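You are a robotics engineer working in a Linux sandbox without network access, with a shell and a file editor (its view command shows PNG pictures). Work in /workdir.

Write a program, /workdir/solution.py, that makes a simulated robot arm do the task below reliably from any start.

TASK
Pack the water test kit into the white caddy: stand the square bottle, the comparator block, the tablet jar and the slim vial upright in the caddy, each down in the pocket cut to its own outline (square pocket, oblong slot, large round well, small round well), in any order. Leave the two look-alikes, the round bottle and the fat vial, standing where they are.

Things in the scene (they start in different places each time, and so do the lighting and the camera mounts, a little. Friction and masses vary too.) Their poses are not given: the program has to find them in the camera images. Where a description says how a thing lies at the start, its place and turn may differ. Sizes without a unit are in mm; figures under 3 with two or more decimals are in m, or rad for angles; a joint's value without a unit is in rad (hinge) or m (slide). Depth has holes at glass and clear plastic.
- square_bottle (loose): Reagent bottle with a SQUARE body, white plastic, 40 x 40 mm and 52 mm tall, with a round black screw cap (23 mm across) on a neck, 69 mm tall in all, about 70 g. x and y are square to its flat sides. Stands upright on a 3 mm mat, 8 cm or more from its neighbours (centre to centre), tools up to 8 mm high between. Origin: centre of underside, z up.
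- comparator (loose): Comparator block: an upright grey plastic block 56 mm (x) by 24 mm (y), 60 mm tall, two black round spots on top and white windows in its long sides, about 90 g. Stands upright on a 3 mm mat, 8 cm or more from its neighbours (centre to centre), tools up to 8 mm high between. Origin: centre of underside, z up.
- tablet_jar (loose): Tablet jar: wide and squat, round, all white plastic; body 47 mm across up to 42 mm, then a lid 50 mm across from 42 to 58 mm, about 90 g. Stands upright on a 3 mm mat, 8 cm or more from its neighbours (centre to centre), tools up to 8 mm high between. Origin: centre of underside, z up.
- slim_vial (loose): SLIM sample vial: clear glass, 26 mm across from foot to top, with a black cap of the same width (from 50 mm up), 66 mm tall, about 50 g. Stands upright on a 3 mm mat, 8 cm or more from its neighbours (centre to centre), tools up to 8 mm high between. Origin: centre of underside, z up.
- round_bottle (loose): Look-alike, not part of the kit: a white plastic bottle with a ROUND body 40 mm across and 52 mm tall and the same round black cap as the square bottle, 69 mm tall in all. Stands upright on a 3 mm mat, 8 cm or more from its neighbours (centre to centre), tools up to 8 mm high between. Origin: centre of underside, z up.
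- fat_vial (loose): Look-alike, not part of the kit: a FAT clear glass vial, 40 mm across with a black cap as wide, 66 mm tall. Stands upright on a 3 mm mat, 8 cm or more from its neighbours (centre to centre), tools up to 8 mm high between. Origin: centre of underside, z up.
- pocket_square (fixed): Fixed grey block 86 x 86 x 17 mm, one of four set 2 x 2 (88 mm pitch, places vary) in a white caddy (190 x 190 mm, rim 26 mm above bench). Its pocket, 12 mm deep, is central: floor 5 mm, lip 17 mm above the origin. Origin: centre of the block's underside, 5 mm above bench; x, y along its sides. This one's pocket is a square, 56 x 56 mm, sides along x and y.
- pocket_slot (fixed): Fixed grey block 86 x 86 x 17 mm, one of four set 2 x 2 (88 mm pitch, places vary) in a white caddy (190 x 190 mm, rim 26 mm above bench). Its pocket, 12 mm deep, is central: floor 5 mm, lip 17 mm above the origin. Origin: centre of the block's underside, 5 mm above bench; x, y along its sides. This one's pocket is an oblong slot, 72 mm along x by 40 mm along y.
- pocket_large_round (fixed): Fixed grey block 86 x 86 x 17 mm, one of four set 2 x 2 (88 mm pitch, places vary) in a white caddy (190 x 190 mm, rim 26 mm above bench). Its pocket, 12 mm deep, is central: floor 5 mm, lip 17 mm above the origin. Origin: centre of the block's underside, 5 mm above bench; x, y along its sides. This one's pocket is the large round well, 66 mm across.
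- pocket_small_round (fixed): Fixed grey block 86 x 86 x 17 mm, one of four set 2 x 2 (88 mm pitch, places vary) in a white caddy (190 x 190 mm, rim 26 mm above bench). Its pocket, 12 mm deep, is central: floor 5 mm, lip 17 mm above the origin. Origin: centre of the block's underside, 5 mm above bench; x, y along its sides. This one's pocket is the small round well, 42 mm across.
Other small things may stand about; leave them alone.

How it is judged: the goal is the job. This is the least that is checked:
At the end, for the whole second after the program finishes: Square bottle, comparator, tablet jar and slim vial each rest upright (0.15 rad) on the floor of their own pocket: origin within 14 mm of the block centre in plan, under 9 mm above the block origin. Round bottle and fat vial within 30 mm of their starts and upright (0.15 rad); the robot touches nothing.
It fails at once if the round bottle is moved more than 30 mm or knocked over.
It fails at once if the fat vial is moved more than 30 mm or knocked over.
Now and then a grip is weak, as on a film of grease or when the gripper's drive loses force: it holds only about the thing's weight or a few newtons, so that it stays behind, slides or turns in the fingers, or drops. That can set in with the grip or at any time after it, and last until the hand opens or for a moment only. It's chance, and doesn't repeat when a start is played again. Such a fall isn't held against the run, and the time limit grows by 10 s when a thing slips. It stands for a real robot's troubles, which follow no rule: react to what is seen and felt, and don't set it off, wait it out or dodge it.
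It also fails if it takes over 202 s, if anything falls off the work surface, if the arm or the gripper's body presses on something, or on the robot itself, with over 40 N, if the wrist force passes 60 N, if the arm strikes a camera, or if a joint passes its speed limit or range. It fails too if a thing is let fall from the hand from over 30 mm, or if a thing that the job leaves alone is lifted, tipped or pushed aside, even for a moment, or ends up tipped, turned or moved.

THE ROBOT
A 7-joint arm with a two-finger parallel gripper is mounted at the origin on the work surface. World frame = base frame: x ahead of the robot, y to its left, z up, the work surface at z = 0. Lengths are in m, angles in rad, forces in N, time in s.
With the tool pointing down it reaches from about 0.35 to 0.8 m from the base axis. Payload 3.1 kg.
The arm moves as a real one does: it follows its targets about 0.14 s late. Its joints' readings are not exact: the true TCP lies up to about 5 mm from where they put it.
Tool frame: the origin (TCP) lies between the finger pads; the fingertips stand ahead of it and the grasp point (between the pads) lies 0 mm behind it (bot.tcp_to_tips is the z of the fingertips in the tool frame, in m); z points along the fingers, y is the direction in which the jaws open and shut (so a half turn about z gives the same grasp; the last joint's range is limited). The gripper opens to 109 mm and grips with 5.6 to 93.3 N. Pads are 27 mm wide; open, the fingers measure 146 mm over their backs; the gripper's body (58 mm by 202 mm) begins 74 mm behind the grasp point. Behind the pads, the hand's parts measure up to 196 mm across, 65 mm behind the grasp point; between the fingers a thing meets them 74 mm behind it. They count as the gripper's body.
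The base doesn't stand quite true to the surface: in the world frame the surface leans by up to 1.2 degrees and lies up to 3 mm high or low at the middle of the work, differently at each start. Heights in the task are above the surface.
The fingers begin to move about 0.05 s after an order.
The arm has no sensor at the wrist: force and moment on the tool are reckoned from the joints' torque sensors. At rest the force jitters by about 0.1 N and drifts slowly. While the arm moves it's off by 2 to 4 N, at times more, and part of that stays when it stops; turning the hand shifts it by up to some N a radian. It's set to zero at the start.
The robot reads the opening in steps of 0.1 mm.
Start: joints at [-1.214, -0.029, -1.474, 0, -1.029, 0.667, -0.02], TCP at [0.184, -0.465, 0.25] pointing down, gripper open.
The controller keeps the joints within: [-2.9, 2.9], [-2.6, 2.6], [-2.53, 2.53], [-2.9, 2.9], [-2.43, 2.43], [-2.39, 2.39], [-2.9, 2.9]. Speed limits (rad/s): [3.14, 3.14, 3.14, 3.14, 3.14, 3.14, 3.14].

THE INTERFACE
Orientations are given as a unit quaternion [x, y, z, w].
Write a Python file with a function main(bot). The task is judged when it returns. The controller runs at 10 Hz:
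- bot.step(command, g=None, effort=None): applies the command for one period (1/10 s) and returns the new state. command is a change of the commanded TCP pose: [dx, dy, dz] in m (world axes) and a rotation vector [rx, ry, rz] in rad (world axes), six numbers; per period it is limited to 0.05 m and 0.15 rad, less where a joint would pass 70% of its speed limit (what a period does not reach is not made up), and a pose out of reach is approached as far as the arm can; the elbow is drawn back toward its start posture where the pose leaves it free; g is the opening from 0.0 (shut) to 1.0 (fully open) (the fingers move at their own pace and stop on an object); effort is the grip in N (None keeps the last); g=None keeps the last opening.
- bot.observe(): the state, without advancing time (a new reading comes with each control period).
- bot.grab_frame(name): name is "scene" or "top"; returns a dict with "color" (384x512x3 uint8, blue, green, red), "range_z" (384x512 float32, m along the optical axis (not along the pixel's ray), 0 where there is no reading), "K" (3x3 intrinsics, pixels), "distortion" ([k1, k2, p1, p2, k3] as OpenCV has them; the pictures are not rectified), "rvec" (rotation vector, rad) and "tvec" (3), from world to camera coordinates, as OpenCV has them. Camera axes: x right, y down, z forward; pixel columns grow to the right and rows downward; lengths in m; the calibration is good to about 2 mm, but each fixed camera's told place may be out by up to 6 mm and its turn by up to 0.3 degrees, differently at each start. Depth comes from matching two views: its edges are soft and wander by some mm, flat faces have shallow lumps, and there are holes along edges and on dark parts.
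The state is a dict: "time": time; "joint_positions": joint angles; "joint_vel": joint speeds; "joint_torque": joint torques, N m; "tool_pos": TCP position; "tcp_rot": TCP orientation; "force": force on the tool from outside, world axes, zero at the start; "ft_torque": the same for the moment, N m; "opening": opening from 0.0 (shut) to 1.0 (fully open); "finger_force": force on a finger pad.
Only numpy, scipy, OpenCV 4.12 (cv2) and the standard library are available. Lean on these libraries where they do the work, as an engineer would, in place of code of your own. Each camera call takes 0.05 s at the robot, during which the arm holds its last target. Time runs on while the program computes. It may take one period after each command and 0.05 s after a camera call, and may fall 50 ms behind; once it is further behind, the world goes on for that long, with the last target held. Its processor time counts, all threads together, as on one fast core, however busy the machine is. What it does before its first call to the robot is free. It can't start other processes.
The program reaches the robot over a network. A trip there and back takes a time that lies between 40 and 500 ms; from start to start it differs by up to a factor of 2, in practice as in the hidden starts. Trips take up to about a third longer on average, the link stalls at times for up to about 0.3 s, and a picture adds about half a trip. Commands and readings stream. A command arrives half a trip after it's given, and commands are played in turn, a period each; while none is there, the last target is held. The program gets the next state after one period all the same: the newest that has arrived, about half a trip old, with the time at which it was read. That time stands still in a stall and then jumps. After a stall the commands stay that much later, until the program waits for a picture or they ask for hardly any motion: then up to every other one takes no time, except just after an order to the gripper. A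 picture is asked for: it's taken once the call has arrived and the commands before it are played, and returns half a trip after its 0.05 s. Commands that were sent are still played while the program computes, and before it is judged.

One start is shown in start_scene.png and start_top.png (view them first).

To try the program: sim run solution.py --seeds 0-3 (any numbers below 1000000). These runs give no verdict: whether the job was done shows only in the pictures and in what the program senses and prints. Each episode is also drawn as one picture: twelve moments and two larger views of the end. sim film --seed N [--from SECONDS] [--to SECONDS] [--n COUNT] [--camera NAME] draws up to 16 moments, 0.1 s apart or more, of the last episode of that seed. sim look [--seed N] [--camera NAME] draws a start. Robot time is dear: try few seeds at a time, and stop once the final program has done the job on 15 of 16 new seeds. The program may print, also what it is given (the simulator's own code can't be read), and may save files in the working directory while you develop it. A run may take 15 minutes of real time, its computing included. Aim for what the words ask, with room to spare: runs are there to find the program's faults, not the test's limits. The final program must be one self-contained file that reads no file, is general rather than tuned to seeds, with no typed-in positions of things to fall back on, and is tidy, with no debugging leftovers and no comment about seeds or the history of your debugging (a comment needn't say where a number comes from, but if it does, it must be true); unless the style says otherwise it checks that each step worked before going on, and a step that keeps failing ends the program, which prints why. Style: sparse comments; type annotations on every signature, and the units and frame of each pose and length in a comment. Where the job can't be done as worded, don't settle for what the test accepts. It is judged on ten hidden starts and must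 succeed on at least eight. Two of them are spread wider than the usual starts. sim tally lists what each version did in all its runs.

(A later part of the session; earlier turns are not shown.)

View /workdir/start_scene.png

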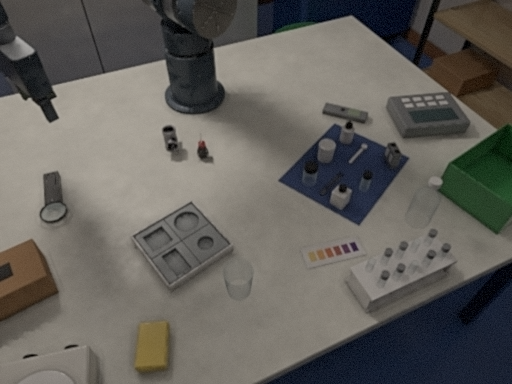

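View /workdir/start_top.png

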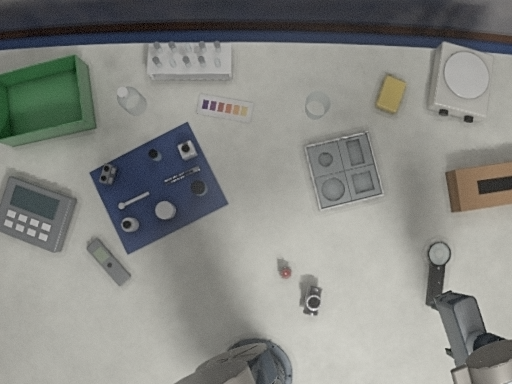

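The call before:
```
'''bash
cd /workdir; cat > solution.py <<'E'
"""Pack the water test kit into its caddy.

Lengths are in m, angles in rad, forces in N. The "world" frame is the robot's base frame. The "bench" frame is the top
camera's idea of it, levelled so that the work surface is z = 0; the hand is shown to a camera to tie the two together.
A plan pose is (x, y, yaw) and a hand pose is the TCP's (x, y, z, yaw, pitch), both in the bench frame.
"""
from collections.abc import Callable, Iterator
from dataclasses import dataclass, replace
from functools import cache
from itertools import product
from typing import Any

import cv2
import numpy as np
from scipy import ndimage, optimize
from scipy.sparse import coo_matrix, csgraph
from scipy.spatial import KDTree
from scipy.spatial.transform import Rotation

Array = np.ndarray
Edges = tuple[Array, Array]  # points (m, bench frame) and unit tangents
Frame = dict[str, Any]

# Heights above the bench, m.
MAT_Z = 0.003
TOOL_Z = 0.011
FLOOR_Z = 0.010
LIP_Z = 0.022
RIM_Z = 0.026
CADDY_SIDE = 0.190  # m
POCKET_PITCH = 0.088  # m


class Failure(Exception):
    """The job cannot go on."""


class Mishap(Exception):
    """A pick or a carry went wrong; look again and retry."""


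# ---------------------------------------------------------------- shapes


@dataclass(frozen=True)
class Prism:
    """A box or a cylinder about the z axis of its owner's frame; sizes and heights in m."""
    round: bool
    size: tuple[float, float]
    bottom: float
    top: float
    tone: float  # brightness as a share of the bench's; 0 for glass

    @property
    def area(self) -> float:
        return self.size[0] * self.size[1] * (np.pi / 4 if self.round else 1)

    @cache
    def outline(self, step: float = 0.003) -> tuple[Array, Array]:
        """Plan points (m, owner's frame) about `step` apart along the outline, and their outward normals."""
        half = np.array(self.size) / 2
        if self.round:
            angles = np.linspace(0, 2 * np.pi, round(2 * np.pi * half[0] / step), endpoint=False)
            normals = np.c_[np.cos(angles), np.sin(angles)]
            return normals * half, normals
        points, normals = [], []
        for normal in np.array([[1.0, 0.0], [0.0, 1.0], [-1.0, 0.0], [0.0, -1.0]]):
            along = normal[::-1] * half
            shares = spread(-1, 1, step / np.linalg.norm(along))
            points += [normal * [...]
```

```text
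==== 1.3302857875823975 0.18440890312194824 29166 [0.0836 0.0801 0.0836 0.0775]
   fit square bottle [0.3748 0.2883 0.0335] [ 0.0374 -0.0547  0.9978] -0.001
   support 0.057 [ 0.0001  0.0002 -1.5777]
False 0.09317541122436523
   fit comparator [0.5072 0.2019 0.0282] [0.0829 0.0691 0.9942] -0.0018
   support 0.082 [-0.      0.0001  0.0033]
True 0.08410263061523438
   fit tablet jar [0.5127 0.2868 0.0309] [-0.0169 -0.0486  0.9987] 0.0019
   support 0.157 [-0.    -0.     0.152]
True 0.06662178039550781
   fit slim vial [0.3425 0.4092 0.0305] [-0.0675  0.0786  0.9946] -0.0025
   support 0.136 [-0.0002  0.0001  0.0349]
True 0.06592679023742676
==== 1.246131181716919 0.16685914993286133 28570 [0.0844 0.0808 0.0849 0.0852]
   fit square bottle [ 0.6838 -0.1828  0.0326] [0.0142 0.0028 0.9999] -0.0019
   support 0.076 [-0.0001  0.     -1.5798]
False 0.07978963851928711
   fit comparator [ 0.5296 -0.1359  0.0292] [0.0389 0.0179 0.9991] -0.0008
   support 0.121 [-0.     -0.     -0.0061]
True 0.0739598274230957
   fit tablet jar [ 0.662  -0.0637  0.0302] [-0.019   0.0096  0.9998] 0.0012
   support 0.171 [-0.0001 -0.     -0.002 ]
True 0.06798338890075684
   fit slim vial [0.6022 0.0409 0.0316] [-0.038   0.0147  0.9992] -0.0014
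   support 0.098 [ 0.0002  0.0001 -0.245 ]
True 0.06389498710632324
==== 1.2343318462371826 0.16718268394470215 28762 [0.0814 0.0843 0.0843 0.0822]
   fit square bottle [0.5836 0.3582 0.0316] [-0.0096  0.0429  0.999 ] -0.0029
   support 0.044 [-0.0002 -0.      1.584 ]
False 0.07834196090698242
   fit comparator [0.4642 0.2175 0.031 ] [-0.0141  0.0301  0.9994] 0.001
   support 0.103 [-0.0001 -0.      0.0025]
True 0.08212685585021973
   fit tablet jar [0.4234 0.3078 0.0298] [-0.056   0.0587  0.9967] 0.0008
   support 0.17 [ 0.0002  0.     -0.0746]
True 0.07657456398010254
   fit slim vial [0.6267 0.2839 0.0318] [0.0429 0.052  0.9977] -0.0012
   support 0.138 [ 0.0004  0.0001 -0.0206]
True 0.06971979141235352
==== 1.3231966495513916 0.1850264072418213 28769 [0.0831 0.0805 0.0829 0.0835]
   fit square bottle [ 0.6016 -0.0195  0.0336] [0.0204 0.0167 0.9997] -0.0009
   support 0.057 [-0.0001  0.     -1.5628]
False 0.09007501602172852
   fit comparator [ 0.7197 -0.0636  0.0303] [0.046  0.0009 0.9989] 0.0003
   support 0.092 [-0.     -0.0001  0.0044]
True 0.08999061584472656
   fit tablet jar [ 0.5497 -0.1427  0.0307] [-0.0278  0.0041  0.9996] 0.0017
   support 0.145 [ 0.0001 -0.0001 -0.6322]
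True 0.08417606353759766
   fit slim vial [ 0.6771 -0.2423  0.034 ] [-0.0084 -0.0151  0.9999] 0.001
   support 0.111 [-0.     -0.     -0.0167]
True 0.06276559829711914
==== 1.2975902557373047 0.18663525581359863 28287 [0.084  0.0833 0.0839 0.0812]
   fit square bottle [0.467  0.1725 0.0347] [-0.004   0.0012  1.    ] 0.0002
   support 0.083 [0.0001 0.0001 1.5555]
True 0.07417798042297363
   fit comparator [0.6055 0.2126 0.0281] [ 0.0376 -0.0203  0.9991] -0.0019
   support 0.081 [-0.      0.     -0.0004]
True 0.08678889274597168
   fit tablet jar [0.4923 0.0767 0.0279] [-0.0667 -0.0004  0.9978] -0.0011
   support 0.139 [-0.      0.0001 -0.0077]
True 0.08487892150878906
   fit slim vial [0.5628 0.2745 0.03  ] [0.0072 0.0697 0.9975] -0.003
   support 0.083 [-0.0005  0.0002  0.2259]
True 0.06640768051147461
==== 1.3457608222961426 0.1885206699371338 28789 [0.0823 0.0811 0.085  0.0832]
   fit square bottle [ 0.4677 -0.1164  0.0341] [-0.0255  0.1066  0.994 ] -0.0004
   support 0.068 [-0.0001 -0.      0.0022]
False 0.08815550804138184
   fit comparator [ 0.6507 -0.0735  0.0312] [-0.0473  0.0753  0.996 ] 0.0012
   support 0.115 [-0.      0.0001 -0.0046]
True 0.09260749816894531
   fit tablet jar [ 0.6468 -0.2053  0.0299] [-0.0579 -0.0215  0.9981] 0.0009
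   support 0.157 [-0.0001  0.0001 -0.1119]
True 0.09041595458984375
   fit slim vial [ 0.4613 -0.2581  0.0336] [-0.029  -0.0089  0.9995] 0.0006
   support 0.121 [-0.     0.    -0.011]
True 0.07341408729553223
   cand [ 0.4679 -0.1163  0.0335] [-0.0292  0.1109  0.9934] 54.4
   cand [ 0.4689 -0.1147  0.0215] [ 0.1033  0.1453 -0.984 ] 39.5
   cand [ 0.4678 -0.116   0.0342] [-0.0086  0.1058  0.9944] 54.2
   cand [ 0.4676 -0.116   0.0341] [-0.0113  0.1066  0.9942] 54.0
   cand [ 0.4678 -0.1163  0.0336] [-0.0276  0.0988  0.9947] 54.2
   cand [ 0.4658 -0.1049  0.0302] [-0.2053  0.9775 -0.0483] 1.1
   fit square bottle [ 0.4679 -0.1163  0.0335] [-0.0292  0.1109  0.9934] -0.001
0.42317843437194824
   cand [ 0.6513 -0.073   0.0297] [-0.011  -0.1087 -0.994 ] 93.7
   cand [ 0.6501 -0.0737  0.0304] [-0.0367  0.0791  0.9962] 88.4
   cand [ 0.6532 -0.0719  0.0314] [-0.8111 -0.5722  0.1215] 77.9
   cand [ 0.6534 -0.0719  0.0318] [ 0.8185  0.5587 -0.1339] 76.5
   cand [ 0.6499 -0.0745  0.0312] [-0.8305 -0.5505 -0.0852] 78.7
   cand [ 0.6502 -0.0739  0.0323] [ 0.8498  0.5271 -0.0053] 75.8
   fit comparator [ 0.6514 -0.0729  0.03  ] [-0.013  -0.1062 -0.9943] 0.0
0.3174154758453369
   cand [ 0.6459 -0.205   0.0304] [-0.0261 -0.002  -0.9997] 131.9
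   cand [ 0.6468 -0.2053  0.0297] [-0.03    0.0126  0.9995] 121.0
   cand [ 0.642  -0.2048  0.0352] [ 0.9059 -0.3887  0.1683] 70.5
   cand [ 0.6422 -0.2047  0.0359] [-0.9262  0.3627 -0.1026] 68.0
   cand [ 0.6469 -0.2054  0.0298] [-0.053  -0.0153  0.9985] 120.6
   cand [ 0.6424 -0.2055  0.0363] [ 0.8798 -0.4595  0.1216] 67.5
   fit tablet jar [ 0.6459 -0.205   0.0304] [-0.0261 -0.002  -0.9997] 0.0014
0.3598601818084717
   cand [ 0.4609 -0.2578  0.0328] [-0.0355  0.0036  0.9994] 46.7
   cand [ 0.4606 -0.2579  0.0316] [-0.0653  0.0201  0.9977] 45.8
   cand [ 0.4861 -0.2605  0.0512] [-0.9977  0.0673 -0.0013] 13.7
   cand [ 0.4612 -0.2583  0.0332] [-0.0349 -0.0118  0.9993] 46.4
   cand [ 0.4609 -0.2584  0.0336] [-0.031  -0.0195  0.9993] 45.9
   cand [ 0.4606 -0.2582  0.0323] [-0.0409  0.0109  0.9991] 46.2
   fit slim vial [ 0.4609 -0.2578  0.033 ] [-0.0339  0.0024  0.9994] 0.0
0.2888953685760498
```

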